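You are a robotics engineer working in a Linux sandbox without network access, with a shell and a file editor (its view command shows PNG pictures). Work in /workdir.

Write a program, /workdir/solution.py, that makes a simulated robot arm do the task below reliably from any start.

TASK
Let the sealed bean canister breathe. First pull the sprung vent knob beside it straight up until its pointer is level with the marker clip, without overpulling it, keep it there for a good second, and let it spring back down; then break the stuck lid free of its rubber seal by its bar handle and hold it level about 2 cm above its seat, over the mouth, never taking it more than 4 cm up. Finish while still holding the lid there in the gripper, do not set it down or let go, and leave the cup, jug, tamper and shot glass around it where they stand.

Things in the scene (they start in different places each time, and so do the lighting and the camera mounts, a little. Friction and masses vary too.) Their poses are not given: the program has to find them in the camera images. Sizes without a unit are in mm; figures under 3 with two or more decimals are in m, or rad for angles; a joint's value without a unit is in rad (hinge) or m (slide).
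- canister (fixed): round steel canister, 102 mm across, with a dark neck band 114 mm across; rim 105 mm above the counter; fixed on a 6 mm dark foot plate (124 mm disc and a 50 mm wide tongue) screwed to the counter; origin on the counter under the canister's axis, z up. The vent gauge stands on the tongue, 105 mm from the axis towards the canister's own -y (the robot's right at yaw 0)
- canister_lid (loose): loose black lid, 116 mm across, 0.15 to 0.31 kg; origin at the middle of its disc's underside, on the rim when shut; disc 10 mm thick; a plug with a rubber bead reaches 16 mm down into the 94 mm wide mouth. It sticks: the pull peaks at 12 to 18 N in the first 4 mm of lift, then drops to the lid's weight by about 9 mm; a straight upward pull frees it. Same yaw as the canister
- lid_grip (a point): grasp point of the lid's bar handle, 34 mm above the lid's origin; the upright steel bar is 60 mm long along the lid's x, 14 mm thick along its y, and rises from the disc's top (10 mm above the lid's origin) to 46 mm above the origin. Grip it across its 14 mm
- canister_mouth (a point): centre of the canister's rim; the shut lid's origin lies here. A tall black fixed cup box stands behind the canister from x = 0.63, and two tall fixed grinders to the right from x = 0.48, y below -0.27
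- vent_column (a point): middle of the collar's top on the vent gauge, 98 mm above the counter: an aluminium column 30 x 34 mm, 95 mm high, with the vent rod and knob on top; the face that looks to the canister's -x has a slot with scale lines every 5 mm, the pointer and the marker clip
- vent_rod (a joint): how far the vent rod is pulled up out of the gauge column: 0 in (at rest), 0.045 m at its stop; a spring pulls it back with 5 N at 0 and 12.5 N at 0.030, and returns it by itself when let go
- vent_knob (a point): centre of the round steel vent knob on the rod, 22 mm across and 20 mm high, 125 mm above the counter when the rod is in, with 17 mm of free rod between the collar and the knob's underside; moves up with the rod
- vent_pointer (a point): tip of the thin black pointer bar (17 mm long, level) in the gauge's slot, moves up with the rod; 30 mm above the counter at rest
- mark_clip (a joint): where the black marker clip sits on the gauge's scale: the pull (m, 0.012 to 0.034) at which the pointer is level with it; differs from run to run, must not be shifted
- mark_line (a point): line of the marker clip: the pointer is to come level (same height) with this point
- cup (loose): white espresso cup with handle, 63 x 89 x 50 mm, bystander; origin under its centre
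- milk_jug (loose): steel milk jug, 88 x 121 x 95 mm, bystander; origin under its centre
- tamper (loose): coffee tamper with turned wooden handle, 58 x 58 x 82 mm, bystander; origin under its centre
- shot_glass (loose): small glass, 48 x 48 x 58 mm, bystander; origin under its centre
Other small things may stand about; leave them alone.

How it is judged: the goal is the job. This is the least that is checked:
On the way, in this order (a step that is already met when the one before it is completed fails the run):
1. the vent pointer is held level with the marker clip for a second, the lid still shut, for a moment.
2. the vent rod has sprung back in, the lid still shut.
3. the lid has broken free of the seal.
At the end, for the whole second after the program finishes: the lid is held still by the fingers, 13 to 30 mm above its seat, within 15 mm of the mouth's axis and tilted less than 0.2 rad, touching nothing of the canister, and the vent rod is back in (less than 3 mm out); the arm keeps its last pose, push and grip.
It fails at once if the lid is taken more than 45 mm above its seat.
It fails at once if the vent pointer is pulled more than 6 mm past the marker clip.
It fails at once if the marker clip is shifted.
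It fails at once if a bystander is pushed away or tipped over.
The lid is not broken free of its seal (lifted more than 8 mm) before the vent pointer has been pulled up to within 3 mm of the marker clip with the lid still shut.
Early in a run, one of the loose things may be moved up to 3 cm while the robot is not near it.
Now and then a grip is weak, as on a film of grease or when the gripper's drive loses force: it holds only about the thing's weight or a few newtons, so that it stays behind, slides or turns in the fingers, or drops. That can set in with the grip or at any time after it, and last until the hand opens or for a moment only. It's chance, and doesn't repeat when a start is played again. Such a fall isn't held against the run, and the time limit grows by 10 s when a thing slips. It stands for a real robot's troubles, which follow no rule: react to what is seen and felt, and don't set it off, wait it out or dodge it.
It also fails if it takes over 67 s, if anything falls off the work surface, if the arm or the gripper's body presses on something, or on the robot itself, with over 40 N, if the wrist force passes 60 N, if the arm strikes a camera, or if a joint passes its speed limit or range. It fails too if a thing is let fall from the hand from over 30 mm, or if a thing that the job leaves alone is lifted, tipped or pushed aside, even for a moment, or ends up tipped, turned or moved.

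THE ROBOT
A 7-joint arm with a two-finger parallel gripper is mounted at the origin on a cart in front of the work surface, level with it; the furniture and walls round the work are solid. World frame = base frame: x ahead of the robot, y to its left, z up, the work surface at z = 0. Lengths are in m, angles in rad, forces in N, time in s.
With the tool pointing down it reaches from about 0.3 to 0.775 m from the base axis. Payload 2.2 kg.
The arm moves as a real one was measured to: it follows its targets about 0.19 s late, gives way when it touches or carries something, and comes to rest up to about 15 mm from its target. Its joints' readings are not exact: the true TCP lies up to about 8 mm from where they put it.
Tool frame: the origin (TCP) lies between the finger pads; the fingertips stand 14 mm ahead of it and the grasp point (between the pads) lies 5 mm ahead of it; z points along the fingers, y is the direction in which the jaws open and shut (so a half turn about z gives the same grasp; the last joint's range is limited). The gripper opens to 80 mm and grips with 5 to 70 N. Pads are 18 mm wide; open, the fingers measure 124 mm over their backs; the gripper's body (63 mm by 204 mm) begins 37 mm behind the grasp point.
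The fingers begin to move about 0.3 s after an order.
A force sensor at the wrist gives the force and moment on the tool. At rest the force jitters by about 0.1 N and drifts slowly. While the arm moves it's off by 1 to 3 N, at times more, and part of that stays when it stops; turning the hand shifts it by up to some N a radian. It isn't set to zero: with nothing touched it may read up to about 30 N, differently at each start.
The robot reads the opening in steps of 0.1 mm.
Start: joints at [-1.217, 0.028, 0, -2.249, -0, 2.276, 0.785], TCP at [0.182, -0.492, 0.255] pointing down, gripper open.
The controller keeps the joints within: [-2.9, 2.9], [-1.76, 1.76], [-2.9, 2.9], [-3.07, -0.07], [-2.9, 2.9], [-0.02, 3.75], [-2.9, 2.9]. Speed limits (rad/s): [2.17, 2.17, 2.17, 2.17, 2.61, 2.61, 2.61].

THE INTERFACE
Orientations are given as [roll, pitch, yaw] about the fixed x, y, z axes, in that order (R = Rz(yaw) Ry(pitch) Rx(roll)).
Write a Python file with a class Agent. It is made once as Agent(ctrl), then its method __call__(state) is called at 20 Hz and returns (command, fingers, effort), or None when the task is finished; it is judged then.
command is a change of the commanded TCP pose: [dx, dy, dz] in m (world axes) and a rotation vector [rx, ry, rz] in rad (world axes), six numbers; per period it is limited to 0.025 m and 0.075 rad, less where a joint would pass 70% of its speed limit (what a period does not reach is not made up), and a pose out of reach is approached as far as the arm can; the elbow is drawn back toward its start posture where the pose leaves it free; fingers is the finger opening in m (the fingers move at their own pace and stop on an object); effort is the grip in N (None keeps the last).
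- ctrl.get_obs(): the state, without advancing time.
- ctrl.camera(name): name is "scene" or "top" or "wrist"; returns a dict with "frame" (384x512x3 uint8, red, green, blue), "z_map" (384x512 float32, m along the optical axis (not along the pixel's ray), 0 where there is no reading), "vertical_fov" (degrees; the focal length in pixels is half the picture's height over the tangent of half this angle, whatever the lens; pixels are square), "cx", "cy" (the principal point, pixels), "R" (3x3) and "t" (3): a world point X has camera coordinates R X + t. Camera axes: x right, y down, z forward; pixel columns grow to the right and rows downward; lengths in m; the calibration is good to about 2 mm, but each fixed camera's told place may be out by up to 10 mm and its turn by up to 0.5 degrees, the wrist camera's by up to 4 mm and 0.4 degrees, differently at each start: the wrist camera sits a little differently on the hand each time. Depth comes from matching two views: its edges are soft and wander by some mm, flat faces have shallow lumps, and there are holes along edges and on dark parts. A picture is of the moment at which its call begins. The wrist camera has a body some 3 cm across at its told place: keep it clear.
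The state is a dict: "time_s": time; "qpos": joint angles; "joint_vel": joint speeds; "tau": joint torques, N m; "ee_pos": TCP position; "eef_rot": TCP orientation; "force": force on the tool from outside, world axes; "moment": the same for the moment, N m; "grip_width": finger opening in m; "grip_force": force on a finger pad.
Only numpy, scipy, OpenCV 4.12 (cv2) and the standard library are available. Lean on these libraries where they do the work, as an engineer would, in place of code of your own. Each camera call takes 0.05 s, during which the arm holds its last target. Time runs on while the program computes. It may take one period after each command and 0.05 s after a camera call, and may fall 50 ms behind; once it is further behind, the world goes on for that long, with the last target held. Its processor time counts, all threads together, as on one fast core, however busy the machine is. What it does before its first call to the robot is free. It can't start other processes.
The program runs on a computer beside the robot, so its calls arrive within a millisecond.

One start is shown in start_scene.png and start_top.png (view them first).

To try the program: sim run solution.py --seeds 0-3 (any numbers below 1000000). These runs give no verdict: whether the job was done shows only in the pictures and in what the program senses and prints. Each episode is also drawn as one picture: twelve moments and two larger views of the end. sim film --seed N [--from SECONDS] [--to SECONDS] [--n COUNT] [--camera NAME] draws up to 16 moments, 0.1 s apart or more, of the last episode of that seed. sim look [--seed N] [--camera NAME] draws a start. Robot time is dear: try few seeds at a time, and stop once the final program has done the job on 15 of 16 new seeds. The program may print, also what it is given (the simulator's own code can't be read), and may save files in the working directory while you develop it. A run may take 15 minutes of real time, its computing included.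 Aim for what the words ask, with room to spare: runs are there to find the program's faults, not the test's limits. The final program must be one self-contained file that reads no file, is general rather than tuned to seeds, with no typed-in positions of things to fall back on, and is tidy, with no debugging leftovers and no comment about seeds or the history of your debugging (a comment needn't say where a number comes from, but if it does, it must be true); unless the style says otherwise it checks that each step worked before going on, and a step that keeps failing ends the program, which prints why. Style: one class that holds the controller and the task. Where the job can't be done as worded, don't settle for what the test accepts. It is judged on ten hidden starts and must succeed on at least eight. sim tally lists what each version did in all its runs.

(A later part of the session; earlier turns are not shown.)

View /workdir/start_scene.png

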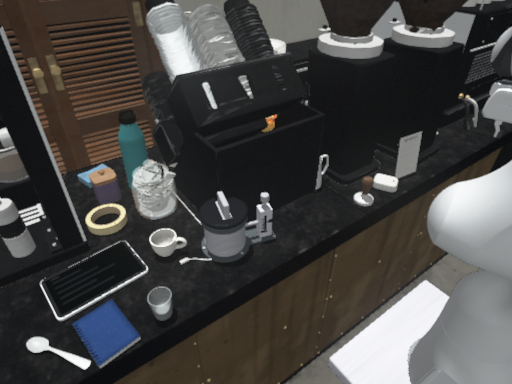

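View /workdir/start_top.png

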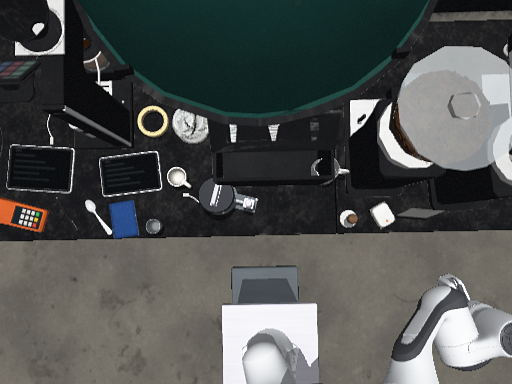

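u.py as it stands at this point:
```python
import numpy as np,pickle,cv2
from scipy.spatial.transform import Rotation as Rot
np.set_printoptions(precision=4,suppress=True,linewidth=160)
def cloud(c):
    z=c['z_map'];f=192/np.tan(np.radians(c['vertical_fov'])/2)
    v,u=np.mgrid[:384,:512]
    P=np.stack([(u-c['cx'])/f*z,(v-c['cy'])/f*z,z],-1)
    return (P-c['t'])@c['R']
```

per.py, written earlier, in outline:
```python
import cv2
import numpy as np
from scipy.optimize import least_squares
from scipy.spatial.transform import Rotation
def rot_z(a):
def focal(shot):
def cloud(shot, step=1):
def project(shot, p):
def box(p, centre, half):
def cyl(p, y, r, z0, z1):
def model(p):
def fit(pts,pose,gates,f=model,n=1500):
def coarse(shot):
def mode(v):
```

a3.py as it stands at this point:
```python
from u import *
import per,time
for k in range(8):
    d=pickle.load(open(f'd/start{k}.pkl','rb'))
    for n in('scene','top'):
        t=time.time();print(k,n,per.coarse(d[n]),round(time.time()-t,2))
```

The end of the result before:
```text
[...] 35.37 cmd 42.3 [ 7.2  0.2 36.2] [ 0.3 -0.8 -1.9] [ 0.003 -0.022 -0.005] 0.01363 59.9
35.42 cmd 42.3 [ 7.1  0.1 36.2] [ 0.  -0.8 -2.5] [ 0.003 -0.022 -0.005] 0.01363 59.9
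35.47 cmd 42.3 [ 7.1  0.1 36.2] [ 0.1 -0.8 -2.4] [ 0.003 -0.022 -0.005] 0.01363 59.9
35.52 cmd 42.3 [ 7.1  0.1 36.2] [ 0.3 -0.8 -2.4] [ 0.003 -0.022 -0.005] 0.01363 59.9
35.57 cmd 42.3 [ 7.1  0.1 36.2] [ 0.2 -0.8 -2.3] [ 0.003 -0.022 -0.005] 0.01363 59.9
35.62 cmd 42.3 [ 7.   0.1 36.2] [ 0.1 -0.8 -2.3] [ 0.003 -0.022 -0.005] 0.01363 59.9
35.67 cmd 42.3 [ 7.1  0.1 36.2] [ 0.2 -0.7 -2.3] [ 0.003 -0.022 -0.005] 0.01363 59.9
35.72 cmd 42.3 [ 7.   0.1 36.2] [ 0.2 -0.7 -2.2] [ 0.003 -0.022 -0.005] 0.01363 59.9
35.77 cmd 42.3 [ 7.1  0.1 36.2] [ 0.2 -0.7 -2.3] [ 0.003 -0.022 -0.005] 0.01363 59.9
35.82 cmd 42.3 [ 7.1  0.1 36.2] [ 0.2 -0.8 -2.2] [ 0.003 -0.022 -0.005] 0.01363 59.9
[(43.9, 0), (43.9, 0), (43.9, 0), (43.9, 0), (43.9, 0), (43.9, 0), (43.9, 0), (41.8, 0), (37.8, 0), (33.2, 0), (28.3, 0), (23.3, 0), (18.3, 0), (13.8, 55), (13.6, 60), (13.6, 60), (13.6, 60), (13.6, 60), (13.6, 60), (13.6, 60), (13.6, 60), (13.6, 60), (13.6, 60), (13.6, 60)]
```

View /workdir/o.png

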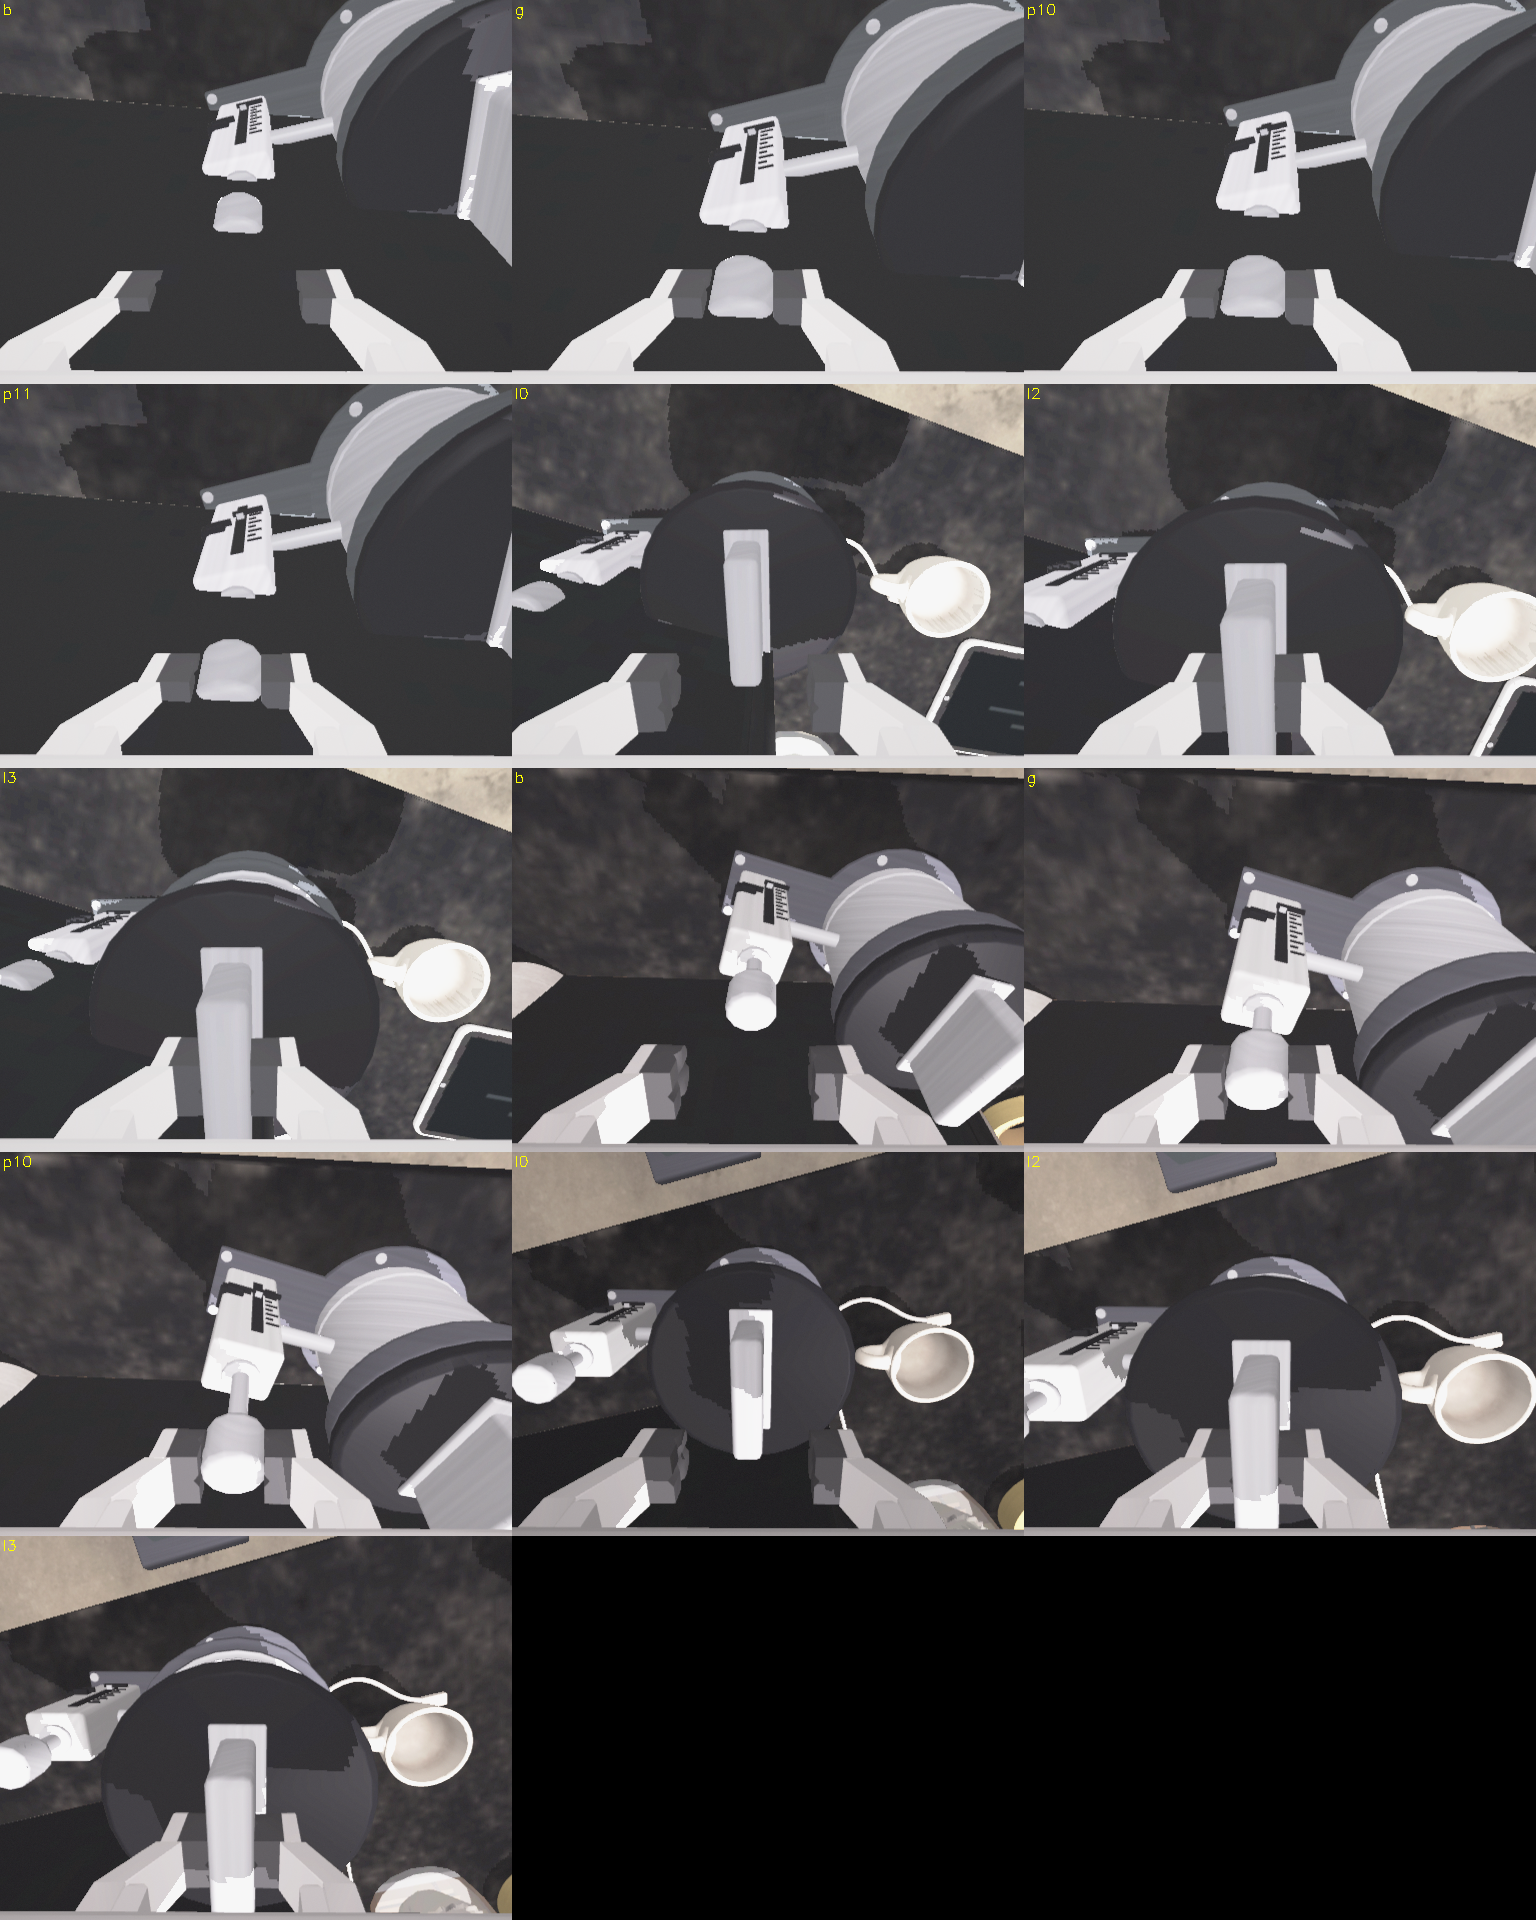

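```bash
cd /workdir; sed -e '/^    def run(s):/,$d' e2.py | sed "s/name='e2'/name='e3'/" > e3.py; cat >> e3.py <<'E'
    def run(s):
        s.off=mount(s.c.camera('wrist'),s.st)[0]
        s.P=P=coarse(s.c.camera('scene'))[1][0];P[2]=0;print(P,s.off);s.Q=P
        K=lambda v:s.Q[:3]+rot_z(s.Q[3])@v
        k=K((0,-.105,.125))
        goal=k+(-.02,0,.08);goal[0]=np.clip(goal[0],.42,.47)
        yield from s.swing(goal,.3)
        yield from s.wait(.5);s.rep('swing');s.refit('a')
        s.w=.05
        k=K((0,-.105,0))
        for i,(d,z,t) in enumerate(((.07,.16,.4),(.06,.10,.55),(.05,.07,.6))):
            g=k+(-d,-.035,z)
            yield from s.move(g,hand(np.arctan2(g[1],g[0]),t),1.2)
            yield from s.wait(.5);s.rep('v');s.refit('v%d'%i)
E
sim run e3.py --seeds 27 2>&1 | tail -20; ls d
```

```text
seed 27: ran (12.71 s, 0.51 s of it while the program computed)
  peaks (forces smoothed over 0.04 s; joint_speed as a share of its limit): {'wrist_N': 19.72, 'joint_speed': 0.38}
  printed:
    [0.49809715 0.01510501 0.         0.44286499] [-0.00105175  0.00224547  0.0009376 ]
    swing 6.06 q [-0.28 -0.08  0.12 -2.65  0.02  2.85 -2.35] err [0.9365 0.6304 1.2714] [ 0.0039  0.0133 -0.0129] F [-9.5 -2.9  3.2]
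    a [0.4983 0.0077 0.002  0.4058] 3980 0.00045373182594721576
    v 7.81 q [-0.28  0.07  0.03 -2.68  0.01  3.14 -2.35] err [ 0.6871  3.0905 -0.1707] [ 0.0091  0.0113 -0.0024] F [-9.4 -2.5  3. ]
    v0 [0.4988 0.0094 0.0022 0.4072] 3748 0.0004065252051186803
    v 9.56 q [-0.26  0.33  0.01 -2.68  0.    3.55 -2.35] err [-2.9001  1.2212 -0.0009] [ 0.0071  0.0119 -0.0042] F [-9.2 -2.9  3. ]
    v1 [ 0.4985  0.0106 -0.0014  0.4127] 2885 0.00043848994332301716
    v 11.31 q [-0.26  0.4   0.01 -2.67  0.    3.7  -2.35] err [-4.0768  0.2011 26.8202] [-0.0026 -0.0273 -0.0068] F [-16.9  -2.4  20.3]
    v2 [ 0.4985  0.0113 -0.0034  0.4112] 2750 0.00042235646605390427
    e3_498_15
seed 27 drawn, picture: /workdir/pics/film_13_27.png
1 run
e1_479_115.pkl
e1_514_130.pkl
e2_479_115.pkl
e2_514_129.pkl
e3_498_15.pkl
start0.pkl
start1.pkl
start2.pkl
start3.pkl
start4.pkl
start5.pkl
start6.pkl
start7.pkl
```

```bash
cd /workdir; cat > a7.py <<'E'
from u import *
import per
I=[];J=[]
for n,P,tags in(('e3_498_15',[.4985,.0095,.002,.408],'v0 v1 v2'),('e2_514_129',[.5225,.131,.0015,.298],'g p11'),('e2_479_115',[.49,.1164,.002,-.2785],'g p10')):
    log,sh=pickle.load(open(f'd/{n}.pkl','rb'));P=np.array(P)
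    for c in sh:
        if c['tag'] not in tags.split():continue
        p=per.cloud(c,2);p=p[np.linalg.norm(p[:,:2]-P[:2],axis=1)<.15]
        p=p[p[:,0]<.54]
        Q,m,r=per.fit(p,P,(.008,.004));print(n,c['tag'],Q,m,r,'cam',(-c['R'].T@c['t']-Q[:3])@per.rot_z(Q[3])+(0,.105,0))
        z,y=np.mgrid[.1:0:-.000125,-.088:-.126:-.000125]
        uv=per.project(c,np.stack([y*0-.015,y,z],-1)@per.rot_z(Q[3]).T+Q[:3]).astype(np.float32)
        im=cv2.remap(c['frame'][...,::-1],uv,None,cv2.INTER_CUBIC)
        for zz in range(0,100,5):cv2.putText(im,'-%d'%zz,(0,(100-zz)*8+4),0,.4,(0,0,255))
        I.append(im)
        if c['tag'][0]=='v':J.append(cv2.resize(c['frame'][:300,160:360,::-1],None,fx=3,fy=3,interpolation=cv2.INTER_CUBIC))
cv2.imwrite('o.png',np.hstack(I));cv2.imwrite('o2.png',np.hstack(J))
E
python3 a7.py
```

View /workdir/o.png

View /workdir/pics/film_13_27.png

```text
e3_498_15 v0 [0.4987 0.0094 0.0022 0.4082] 8397 0.0003916597535564871 cam [-0.1458  0.0594  0.2084]
e3_498_15 v1 [ 0.4986  0.0106 -0.0015  0.4122] 6429 0.00043706465889263926 cam [-0.1462  0.0583  0.138 ]
e3_498_15 v2 [ 0.4984  0.0113 -0.0032  0.412 ] 6079 0.00041079051596998317 cam [-0.1409  0.0547  0.1275]
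e2_514_129 g [0.5224 0.131  0.0015 0.2974] 10552 0.00040317186401662986 cam [-0.0814  0.029   0.1877]
e2_514_129 p11 [0.5229 0.1309 0.0018 0.2976] 9818 0.0004311759250778327 cam [-0.0814  0.0292  0.1995]
e2_479_115 g [ 0.49    0.1166  0.0021 -0.2786] 13429 0.0004703422851650499 cam [-0.0902 -0.0204  0.19  ]
e2_479_115 p10 [ 0.4904  0.1161  0.0023 -0.2804] 12333 0.00046571995641930125 cam [-0.0901 -0.0202  0.2024]
```

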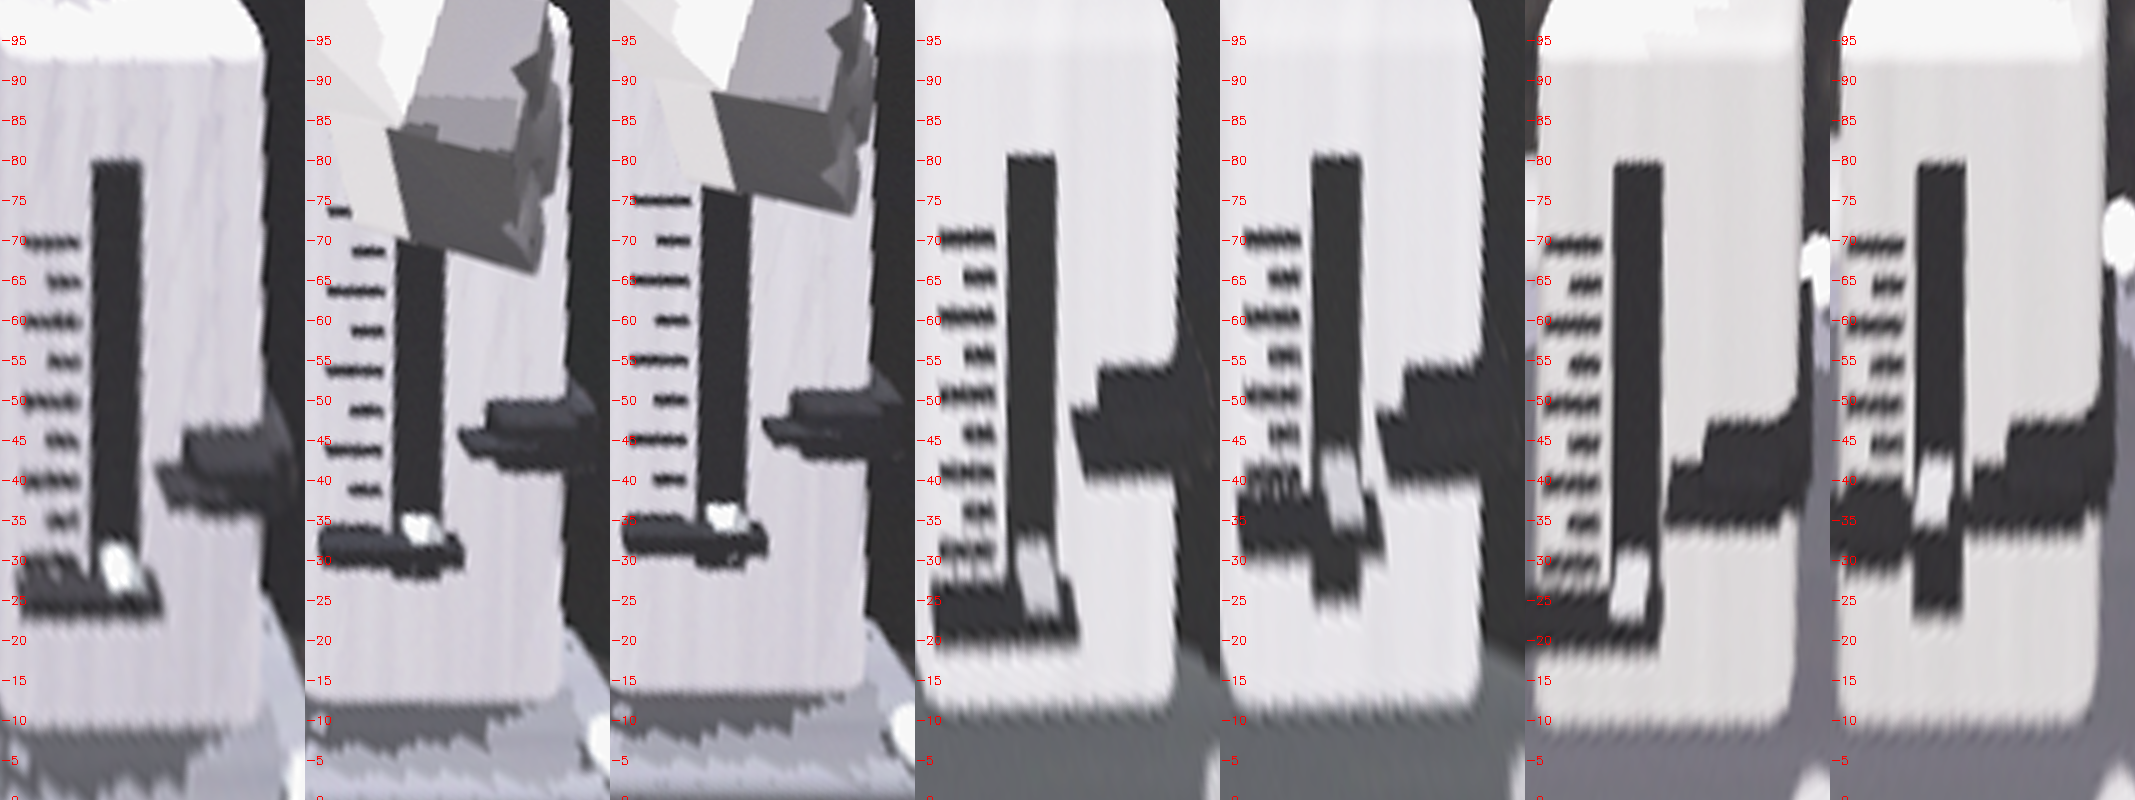

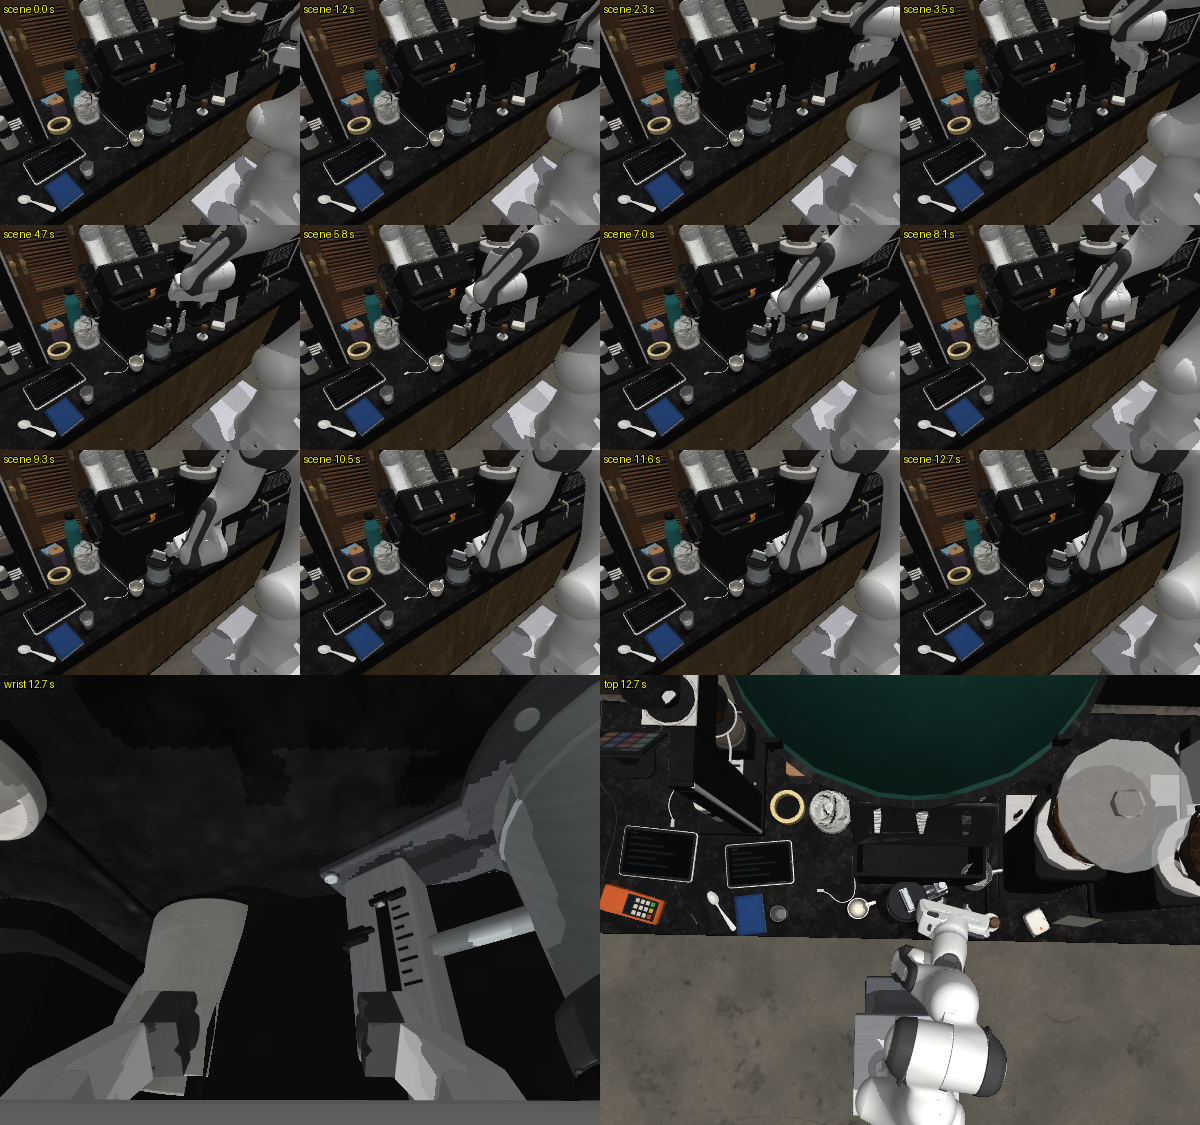

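```bash
cd /workdir; cat > solution.py <<'E'
"""Vent the bean canister, then break its lid free and hold it 2 cm over the mouth.

The task is a generator that yields one command per control period. Lengths are in m.
A pose is a pair (position, Rotation). The wrist camera does all the fine measuring, so
poses are in the frame the joint readings give, and the readings' offsets cancel.
"""
import cv2
import numpy as np
from scipy.ndimage import map_coordinates
from scipy.optimize import least_squares
from scipy.spatial.transform import Rotation

PERIOD = 0.05
ATTEMPTS = 4
UP = np.array([0.0, 0.0, 1.0])

# Hand, in the tool frame.
GRASP_POINT = np.array([0.0, 0.0, 0.005])
PAD_SIDE, PAD_BACK = 0.009, -0.004
OPENING, EFFORT = 0.044, 60.0
SWING_RADIUS = 0.42        # keeps the turning hand clear of the grinders
KNOB_TILT = 0.3            # lets the wrist camera see the gauge's face during the pull
MAX_WRIST_TURN = 0.48      # what the last joint has left with the camera on the robot's side
BUMP_FORCE = 10.0

# Canister and gauge, in the canister's frame.
SEAT = np.array([0.0, 0.0, 0.105])
GAUGE_Y, FACE_X = -0.105, -0.015
KNOB_GRIP, KNOB_WIDTH = np.array([0.0, GAUGE_Y, 0.128]), 0.022
SLOT_Y = 0.0026            # from the middle of the face
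PROUD = 0.0045             # the pointer and the clip's nose stand this far off the face
POINTER_REST = 0.029       # height of the pointer's lower edge
MARK_RANGE = (0.012, 0.034)
HOLD_TIME = 1.6

# Lid, in its own frame.
BAR_GRIP, BAR_WIDTH = np.array([0.0, 0.0, 0.032]), 0.014
LID_HEIGHT = 0.021


class Agent:
    def __init__(self, ctrl):
        self.ctrl = ctrl
        self.state = ctrl.get_obs()
        self.target_pos, self.target_rot = self.tcp()
        self.opening = self.state["grip_width"]
        self.mount_error = np.zeros(3)
        self.canister = None
        self.seat = None
        self.steps = self.task()

    def __call__(self, state):
        self.state = state
        try:
            return next(self.steps, None)
        except RuntimeError as error:
            self.say(f"giving up: {error}")
            return None

    def say(self, text):
        print(f"[{self.state['time_s']:5.1f} s] {text}")

    # ------------------------------------------------------------------ task

    def task(self):
        yield from self.insist("finding the canister", self.survey)
        yield from self.swing_in()
        self.opening = OPENING
        yield from self.insist("venting", self.vent)
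        yield from self.insist("letting the vent rod back in", self.check_rod_in)
        yield from self.insist("lifting the lid", self.open_lid)

    def insist(self, name, step):
        """Repeat a step, which returns None on success and otherwise what went wrong."""
        for _ in range(ATTEMPTS):
            trouble = yield from step()
            if trouble is None:
                return
            self.say(f"{name}: {trouble}")
        raise RuntimeError(f"{name} failed {ATTEMPTS} times")

    def survey(self):
        yield self.command()
        mount_error = self.measure_mount_error()
        if mount_error is None:
            return "the finger pads are not where the wrist camera should see them"
        self.mount_error = mount_error
        for camera in ("scene", "top"):
            self.canister = self.search_canister(self.ctrl.camera(camera))
            if self.canister is not None:
                return None
        return "no fixed camera shows it"

    def vent(self):
        trouble = yield from self.reach_knob()
        if trouble is None:
            trouble = yield from self.grip(KNOB_WIDTH)
        if trouble is None:
            trouble = yield from self.pull_to_mark()
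        yield from self.let_go()
        return trouble

    def reach_knob(self):
        for height in (0.035, 0.0):
            if not self.refine_canister():
                return "the wrist camera does not show the canister"
            point = self.place(self.canister, KNOB_GRIP) + height * UP
            rot = self.hand_rotation(self.bearing(point), KNOB_TILT)
            if not (yield from self.reach(point, rot, 0.003 if height else 0.0012)):
                return "the hand did not get to the knob"
        return None

    def pull_to_mark(self):
        """Pull until the pointer is seen level with the clip, hold, and ease the rod back."""
        self.refine_canister()
        readings = [self.read_gauge() for _ in range(3)]
        if any(reading is None for reading in readings):
            return "the gauge cannot be read"
        clip, stub, pointer = np.median(readings, axis=0)
        mark = clip - pointer
        plausible = MARK_RANGE[0] - 0.003 < mark < MARK_RANGE[1] + 0.003
        if not (plausible and abs(pointer - POINTER_REST) < 0.005):
            return "the gauge's reading makes no sense"
        stub_above_pointer = stub - pointer
        start_z = self.state["ee_pos"][2]
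        deadline = self.state["time_s"] + 12.0
        level_since = None
        while True:
            reading = self.read_gauge()
            if reading is None:
                return "lost sight of the gauge"
            now, rise = self.state["time_s"], self.state["ee_pos"][2] - start_z
            gap = reading[0] - (reading[1] - stub_above_pointer)
            # Pulling on only while hand and pointer agree also bounds any overpull.
            if abs(rise - (mark - gap)) > 0.0035 or not self.holding(KNOB_WIDTH):
                return "the knob slipped"
            if now > deadline:
                return "the pointer did not settle at the clip"
            if abs(gap) > 0.0015:
                level_since = None
            elif level_since is None and abs(gap) < 0.001:
                level_since = now
            if level_since is not None and now - level_since >= HOLD_TIME:
                break
            yield self.command(np.clip(0.15 * gap, -0.002, 0.002) * UP)
        self.say(f"held the pointer {gap * 1e3:+.1f} mm short of the clip at {mark * 1e3:.1f} mm "
                 f"(hand up {rise * 1e3:.1f} mm)")
        while self.state["ee_pos"][2] > start_z + 0.010 and self.target_pos[2] > start_z:
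            yield self.command(-0.0015 * UP)
        return None

    def check_rod_in(self):
        yield from self.wait(0.2)
        self.refine_canister()
        reading = self.read_gauge()
        if reading is None or not abs(reading[2] - POINTER_REST) < 0.003:
            return "the pointer is not seen at rest"
        return None

    def open_lid(self):
        trouble = yield from self.reach_bar()
        if trouble is None:
            trouble = yield from self.grip(BAR_WIDTH)
        if trouble is None:
            trouble = yield from self.lift_lid()
        if trouble is not None:
            yield from self.let_go()
        return trouble

    def reach_bar(self):
        """Put the open fingers round the bar, wherever an earlier attempt has left the lid."""
        lid = self.seat or (self.place(self.canister, SEAT), self.canister[1])
        for height in (0.04, 0.0):
            point = self.place(lid, BAR_GRIP) + height * UP
            yaw = min(lid[1].as_euler("xyz")[2], self.bearing(point) + MAX_WRIST_TURN)
            rot = self.hand_rotation(yaw, 0.0)
            if not (yield from self.reach(point, rot, 0.003 if height else 0.0012)):
                return "the hand did not get to the bar"
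            lid = self.find_lid(lid)
            if lid is None:
                return "the wrist camera does not show the lid"
        if self.seat is None:
            self.seat = lid
        return None

    def lift_lid(self):
        lid = self.find_lid(self.seat)
        if lid is None:
            return "the wrist camera does not show the lid"
        gripped = self.in_hand(lid)
        if not (yield from self.break_seal(LID_HEIGHT - (lid[0] - self.seat[0])[2])):
            return "the seal does not give"
        return (yield from self.hold_lid(gripped))

    def break_seal(self, travel):
        """Load the seal slowly, and take the load off the moment the hand starts to rise.

        The arm is soft: its target is some 4 cm above the hand when the seal gives, and
        left there it would throw the lid too high.
        """
        start, rest_force = self.state["ee_pos"].copy(), self.state["force"][2]
        yield self.command(start - self.target_pos)
        while self.state["ee_pos"][2] - start[2] < 0.0045:
            lead = self.target_pos[2] - start[2]
            if lead > 0.07 or rest_force - self.state["force"][2] > 35.0:
                yield from self.move(start - self.target_pos, self.target_rot, 0.6)
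                return False
            yield self.command((0.001 if lead < 0.02 else 0.0005) * UP)
        while (excess := self.target_pos[2] - (start[2] + travel + 0.003)) > 1e-4:
            yield self.command(-min(excess, 0.024) * UP)
        yield from self.wait(0.4)
        return True

    def hold_lid(self, gripped):
        """Steer the lid, as seen, to its place over the mouth until it stays there."""
        goal = self.seat[0] + LID_HEIGHT * UP
        deadline = self.state["time_s"] + 8.0
        still_since = None
        while True:
            lid = self.find_lid((self.place(self.tcp(), gripped[0]), self.tcp()[1] * gripped[1]))
            if lid is None:
                return "lost sight of the lid"
            now, held = self.state["time_s"], self.in_hand(lid)
            slid = np.linalg.norm(held[0] - gripped[0]) > 0.004
            turned = (held[1] * gripped[1].inv()).magnitude() > 0.08
            if slid or turned or not self.holding(BAR_WIDTH) or now > deadline:
                yield from self.lower_lid(lid)
                return "the lid did not settle" if now > deadline else "the lid slipped"
            error, lean = goal - lid[0], np.cross(lid[1].apply(UP), UP)
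            slack = 1.0 if still_since is None else 1.5
            if (abs(error[2]) < 0.002 * slack and np.linalg.norm(error[:2]) < 0.003 * slack
                    and np.linalg.norm(lean) < 0.04 * slack):
                still_since = now if still_since is None else still_since
                if now - still_since > 0.7:
                    self.say(f"holding the lid {(LID_HEIGHT - error[2]) * 1e3:.1f} mm up, "
                             f"{np.linalg.norm(error[:2]) * 1e3:.1f} mm off the axis, "
                             f"tilted {np.linalg.norm(lean):.3f} rad")
                    return None
                yield self.command()
                continue
            still_since = None
            step = np.clip(0.12 * error, -0.001, 0.001)
            for _ in range(2):
                # A lid that still sticks must not wind the arm up again.
                lead = self.target_pos[2] - self.state["ee_pos"][2] - error[2]
                step[2] = min(step[2], max(0.014 - lead, -0.002))
                yield self.command(step, Rotation.from_rotvec(0.1 * lean) * self.target_rot)

    def lower_lid(self, lid):
        """Bring a badly held lid back down onto the mouth, so that it can be gripped anew."""
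        if self.state["grip_width"] > BAR_WIDTH / 2:
            shift = self.state["ee_pos"] - self.target_pos + self.seat[0] - lid[0]
            yield from self.move(shift, self.target_rot, 0.8)
            yield from self.wait(0.2)

    # ---------------------------------------------------------------- motion

    def tcp(self):
        return self.state["ee_pos"].copy(), Rotation.from_euler("xyz", self.state["eef_rot"])

    def in_hand(self, pose):
        pos, rot = self.tcp()
        return rot.inv().apply(pose[0] - pos), rot.inv() * pose[1]

    @staticmethod
    def place(pose, points):
        return pose[0] + pose[1].apply(points)

    @staticmethod
    def bearing(point):
        return np.arctan2(point[1], point[0])

    @staticmethod
    def hand_rotation(yaw, tilt, spin=0.0):
        """Fingers down and tilted towards yaw; without spin the camera is on the robot's side."""
        return Rotation.from_euler("zyz", [spin, -tilt, yaw]) * Rotation.from_euler("y", np.pi)

    def command(self, shift=(0.0, 0.0, 0.0), rot=None):
        rot = self.target_rot if rot is None else rot
        turn = (rot * self.target_rot.inv()).as_rotvec()
        self.target_pos, self.target_rot = self.target_pos + shift, rot
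        return np.r_[shift, turn], self.opening, EFFORT

    def wait(self, seconds):
        for _ in range(round(seconds / PERIOD)):
            yield self.command()

    @staticmethod
    def ease(seconds):
        return (1 - np.cos(np.linspace(0, np.pi, round(seconds / PERIOD) + 1)[1:])) / 2

    def move(self, shift, rot, seconds, max_force=np.inf):
        """Shift the target along a straight line; stops and returns False on a bump."""
        start, start_rot, rest_force = self.target_pos, self.target_rot, self.state["force"]
        turn = (rot * start_rot.inv()).as_rotvec()
        for share in self.ease(seconds):
            if np.linalg.norm(self.state["force"] - rest_force) > max_force:
                return False
            yield self.command(start + share * shift - self.target_pos,
                               Rotation.from_rotvec(share * turn) * start_rot)
        return True

    def reach(self, point, rot, tolerance):
        """Bring the grasp point to a point, working off the error that friction leaves."""
        goal, rest_force = point - rot.apply(GRASP_POINT), self.state["force"]
        shift = goal - self.state["ee_pos"]
        turn = (rot * self.target_rot.inv()).magnitude()
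        seconds = 0.6 + max(np.linalg.norm(shift) / 0.12, turn / 0.7)
        if not (yield from self.move(shift, rot, seconds, BUMP_FORCE)):
            return False
        yield from self.wait(0.25)
        for _ in range(round(3.0 / PERIOD)):
            if np.linalg.norm(self.state["force"] - rest_force) > BUMP_FORCE:
                return False
            error = goal - self.state["ee_pos"]
            if np.linalg.norm(error) < tolerance:
                break
            yield self.command(np.clip(0.12 * error, -0.001, 0.001))
        yield from self.wait(0.15)
        return np.linalg.norm(goal - self.state["ee_pos"]) < tolerance + 0.002

    def swing_in(self):
        """Arc round the base to the gauge, turning the wrist camera to the robot's side."""
        knob = self.place(self.canister, KNOB_GRIP)
        bearing = self.bearing(self.target_pos)
        spin = (self.state["eef_rot"][2] - bearing + np.pi) % (2 * np.pi) - 2 * np.pi
        start = np.array([bearing, np.hypot(*self.target_pos[:2]), self.target_pos[2], 0.0, spin])
        end = np.array([self.bearing(knob), SWING_RADIUS, knob[2] + 0.08, KNOB_TILT, 0.0])
        for share in self.ease(4.5):
            shares = np.array([share, min(2 * share, 1.0), share, share ** 2, share])
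            bearing, radius, z, tilt, spin = start + shares * (end - start)
            pos = np.array([radius * np.cos(bearing), radius * np.sin(bearing),
                            z + 0.05 * np.sin(np.pi * share)])
            yield self.command(pos - self.target_pos, self.hand_rotation(bearing, tilt, spin))
        yield from self.wait(0.4)
        if np.linalg.norm(self.target_pos - self.state["ee_pos"]) > 0.03:
            raise RuntimeError("the arm did not follow its path to the gauge")

    def holding(self, width):
        return abs(self.state["grip_width"] - width) < 0.004 and self.state["grip_force"] > EFFORT / 2

    def grip(self, width):
        self.opening = 0.0
        for _ in range(round(1.5 / PERIOD)):
            yield self.command()
            if self.holding(width):
                yield from self.wait(0.2)
                return None
        return "no firm grip"

    def let_go(self):
        """Open the fingers, then lift them clear."""
        self.opening = OPENING
        for _ in range(round(1.5 / PERIOD)):
            yield self.command()
            if self.state["grip_width"] > OPENING - 0.004:
                break
        clear_z = self.place(self.canister, SEAT + BAR_GRIP)[2] + 0.045
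        yield from self.move(max(clear_z - self.target_pos[2], 0.0) * UP, self.target_rot, 0.7)
        yield from self.wait(0.2)

    # ---------------------------------------------------------------- vision

    def wrist_shot(self):
        self.state = self.ctrl.get_obs()
        shot = dict(self.ctrl.camera("wrist"))
        shot["t"] = shot["t"] + shot["R"] @ self.tcp()[1].apply(self.mount_error)
        return shot

    @staticmethod
    def focal_length(shot):
        return shot["z_map"].shape[0] / 2 / np.tan(np.radians(shot["vertical_fov"]) / 2)

    def cloud(self, shot, stride=1):
        depth = shot["z_map"][::stride, ::stride]
        rows, cols = np.nonzero(depth > 0)
        rays = (np.c_[cols, rows] * stride - (shot["cx"], shot["cy"])) / self.focal_length(shot)
        return (np.c_[rays, np.ones(len(rays))] * depth[rows, cols, None] - shot["t"]) @ shot["R"]

    def measure_mount_error(self):
        """How far off the wrist camera sees three flat faces of the open finger pads."""
        self.mount_error = np.zeros(3)
        points = self.cloud(self.wrist_shot())
        pos, rot = self.tcp()
        points = rot.inv().apply(points - pos)
        errors = []
        for side in (1, -1):
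            corner = np.array([PAD_SIDE, side * self.state["grip_width"] / 2, PAD_BACK])
            near = points - corner
            near = near[np.all(np.abs(near) < 0.009, axis=1)]
            if len(near) < 300:
                return None
            counts = [np.histogram(axis, 90, (-0.009, 0.009))[0] for axis in near.T]
            peaks = [np.convolve(count, np.hanning(9), "same").argmax() for count in counts]
            errors.append(-0.0089 + 0.0002 * np.array(peaks))
        return np.mean(errors, axis=0) if np.abs(errors[0] - errors[1]).max() < 0.003 else None

    @staticmethod
    def solid_distance(*overhangs):
        """Signed distance to a box or cylinder, from how far points overhang each extent."""
        over = np.array(overhangs)
        return np.linalg.norm(np.maximum(over, 0), axis=0) + np.minimum(over.max(axis=0), 0)

    def lid_distance(self, points):
        x, y, z = points.T
        disc = self.solid_distance(np.hypot(x, y) - 0.058, abs(z - 0.005) - 0.005)
        bar = self.solid_distance(abs(x) - 0.030, abs(y) - BAR_WIDTH / 2, abs(z - 0.023) - 0.023)
        return np.minimum(disc, bar)

    def canister_distance(self, points):
        x, y, z = points.T
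        radius, y_gauge = np.hypot(x, y), y - GAUGE_Y
        return np.min([
            self.lid_distance(points - SEAT),
            self.solid_distance(radius - 0.051, z - SEAT[2]),
            self.solid_distance(radius - 0.057, abs(z - 0.101) - 0.008),
            self.solid_distance(abs(x) + FACE_X, abs(y_gauge) - 0.017, z - 0.095),
            self.solid_distance(np.hypot(x, y_gauge) - KNOB_WIDTH / 2, abs(z - 0.125) - 0.010),
        ], axis=0)

    @staticmethod
    def fit(distance, points, pose, gates, upright):
        """Fit a shape to the points within ever closer gates of it; None if it does not fit."""
        for gate in gates:
            pos, rot = pose
            near = points[np.abs(distance(rot.inv().apply(points - pos))) < gate]
            if len(near) < 200:
                return None
            near = near[::len(near) // 800 + 1]

            def moved(x):
                turn = (0.0, 0.0, x[3]) if upright else x[3:]
                return pos + x[:3], Rotation.from_rotvec(turn) * rot

            def residuals(x):
                new_pos, new_rot = moved(x)
                return distance((near - new_pos) @ new_rot.as_matrix())

            scale = [0.01] * 3 + [0.1] * (1 if upright else 3)
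            result = least_squares(residuals, np.zeros(len(scale)), x_scale=scale, loss="cauchy",
                                   f_scale=gate / 4, ftol=1e-3, gtol=None, max_nfev=10)
            pose = moved(result.x)
        return pose if np.median(np.abs(result.fun)) < 0.42 * gates[-1] else None

    def search_canister(self, shot):
        """Match lid, bar and gauge against a height map of the counter within reach."""
        corner, cell, size, margin = np.array([0.3, -0.4]), 0.004, (110, 200), 33
        points = self.cloud(shot)
        cells = np.floor((points[:, :2] - corner) / cell).astype(int)
        keep = np.all((cells >= 0) & (cells < size), axis=1) & (abs(points[:, 2] - 0.13) < 0.17)
        points, cells = points[keep], cells[keep]
        points[:, 2] -= np.median(points[points[:, 2] < 0.04, 2])
        height = np.zeros(size)
        np.maximum.at(height, tuple(cells.T), points[:, 2])
        layers = np.dstack([abs(height - 0.115) < 0.010, abs(height - 0.145) < 0.012,
                            abs(height - 0.112) < 0.033]).astype(np.float32)
        layers = cv2.copyMakeBorder(layers, *[margin] * 4, cv2.BORDER_CONSTANT)
        grid = np.dstack(np.mgrid[-margin:margin + 1, -margin:margin + 1]) * cell
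        best, pose = 0.45, None
        for yaw in np.linspace(-1.0, 1.0, 21):
            rot = Rotation.from_euler("z", yaw)
            x, y = np.moveaxis(grid @ rot.as_matrix()[:2, :2], -1, 0)
            bar = (abs(x) < 0.030) & (abs(y) < 0.008)
            template = np.dstack([(np.hypot(x, y) < 0.058) & ~bar, 2 * bar,
                                  2 * (np.hypot(x, y - GAUGE_Y) < 0.017)]).astype(np.float32)
            _, score, _, (j, i) = cv2.minMaxLoc(
                cv2.matchTemplate(layers, template / template.sum(), cv2.TM_CCORR))
            if score > best:
                best, pose = score, (np.r_[corner + (np.array([i, j]) + 0.5) * cell, 0.0], rot)
        if pose is None:
            return None
        return self.fit(self.canister_distance, points[points[:, 2] > 0.02], pose, (0.012, 0.006), True)

    def points_round(self, pose):
        """The wrist camera's points above the counter round a pose, less those of the hand."""
        points = self.cloud(self.wrist_shot(), 3)
        points = points[(np.linalg.norm(points[:, :2] - pose[0][:2], axis=1) < 0.15) & (points[:, 2] > 0.02)]
        pos, rot = self.tcp()
        x, y, z = rot.inv().apply(points - pos).T
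        fingers = (abs(x) < 0.014) & (abs(y) > self.state["grip_width"] / 2 - 0.002) & (z < 0.016)
        return points[~fingers & (z > -0.025)]

    def refine_canister(self):
        pose = self.fit(self.canister_distance, self.points_round(self.canister), self.canister,
                        (0.015, 0.007, 0.003), True)
        if pose is not None:
            self.canister = pose
        return pose is not None

    def find_lid(self, guess):
        """The lid's pose, which may be well above or below the guess."""
        points = self.points_round(guess)
        local = guess[1].inv().apply(points - guess[0])
        over_disc = local[(np.hypot(*local[:, :2].T) < 0.05) & (abs(local[:, 1]) > 0.016), 2]
        if len(over_disc) < 100:
            return None
        counts, edges = np.histogram(over_disc, 50, (-0.04, 0.06))
        top = edges[np.convolve(counts, np.ones(3), "same").argmax()] + 0.001
        guess = guess[0] + (top - 0.010) * UP, guess[1]
        return self.fit(self.lid_distance, points, guess, (0.008, 0.003), False)

    def read_gauge(self):
        """Heights of the clip's lower edge, the top of the pointer's bright stub in the slot,
        and the pointer's lower edge (NaN or meaningless unless at rest); None if unreadable.
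        """
        shot = self.wrist_shot()
        gray = cv2.cvtColor(shot["frame"], cv2.COLOR_RGB2GRAY).astype(float)

        def sample(proud, ys, zs):
            y, z = np.meshgrid(ys, zs)
            points = np.c_[np.full(y.size, FACE_X - proud), y.ravel() + GAUGE_Y, z.ravel()]
            seen = self.place(self.canister, points) @ shot["R"].T + shot["t"]
            cols, rows = (seen[:, :2] / seen[:, 2:] * self.focal_length(shot) + (shot["cx"], shot["cy"])).T
            return map_coordinates(gray, [rows, cols], order=1).reshape(y.shape)

        # Above the scale the face is bare but for the slot: that gives the slot's place and both shades.
        ys = SLOT_Y + np.linspace(-0.007, 0.007, 57)
        across = sample(0.0, ys, np.linspace(0.073, 0.076, 5)).mean(axis=0)
        dark, bright = np.percentile(across, (15, 85))
        if bright < 1.5 * dark + 10:
            return None
        slot = ys[across < (dark + bright) / 2].mean()

        def edge(proud, y_from, y_to, z_from, z_to, share):
            zs = np.linspace(z_from, z_to, 200)
            shade = sample(proud, slot + np.linspace(y_from, y_to, 7), zs).mean(axis=1)
            lit = shade > dark + share * (bright - dark)
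            turns = np.flatnonzero(~lit[1:] & lit[:-1] if z_to > z_from else lit[1:] & ~lit[:-1])
            return zs[turns[0]:turns[0] + 2].mean() if len(turns) else np.nan

        clip = edge(PROUD, -0.013, -0.007, 0.033, 0.072, 0.45)
        stub = edge(0.0, -0.001, 0.001, 0.075, 0.024, 0.35)
        pointer = edge(PROUD, 0.001, 0.009, 0.022, 0.036, 0.45)
        return None if np.isnan(clip + stub) else (clip, stub, pointer)
E
cat > off.py <<'E'
from u import *
import solution as S,time
class C:
    def get_obs(s):return s.st
    def camera(s,n):return s.d[n]
c=C()
pp=lambda P:None if P is None else np.r_[P[0]*1e3,P[1].as_euler('xyz')].round(3)
for k in range(8):
    c.d=pickle.load(open(f'd/start{k}.pkl','rb'));c.st=c.d['st'];a=S.Agent(c)
    print(a.measure_mount_error()*1e3,pp(a.search_canister(c.d['scene'])),pp(a.search_canister(c.d['top'])))
for n,P in(('e3_498_15',[.498,.015,.0,.44]),('e2_514_129',[.514,.129,.0,.296]),('e2_479_115',[.48,.116,.0,-.26])):
    log,sh=pickle.load(open(f'd/{n}.pkl','rb'));a.mount_error*=0
    a.canister=np.array(P[:3]),Rot.from_euler('z',P[3]);print(n)
    for s in sh:
        c.d={'wrist':s};c.st=s['st'];t=time.process_time()
        if s['tag'] in('a','b','c','g','v0'):a.refine_canister();print(s['tag'],pp(a.canister),time.process_time()-t)
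        if s['tag']=='g':z0=c.st['ee_pos'][2]
        if s['tag'][0] in 'abcgp':
            r=a.read_gauge();print('   ',s['tag'],r and (np.array(r)*1e3).round(1), r and s['tag'][0] in'gp' and ((r[0]-r[1]+c.st['ee_pos'][2]-z0)*1e3).round(1))
        if s['tag'] in('l0','l1','l2','l3'):
            l=a.find_lid((a.place(a.canister,S.SEAT),a.canister[1]));print(s['tag'],pp(l),pp(a.in_hand(l)),time.process_time()-t)
E
OMP_NUM_THREADS=1 python3 off.py
```

```text
Traceback (most recent call last):
  File "/workdir/off.py", line 10, in <module>
    print(a.measure_mount_error()*1e3,pp(a.search_canister(c.d['scene'])),pp(a.search_canister(c.d['top'])))
          ~~~~~~~~~~~~~~~~~~~~~~~^~~~
TypeError: unsupported operand type(s) for *: 'NoneType' and 'float'
```

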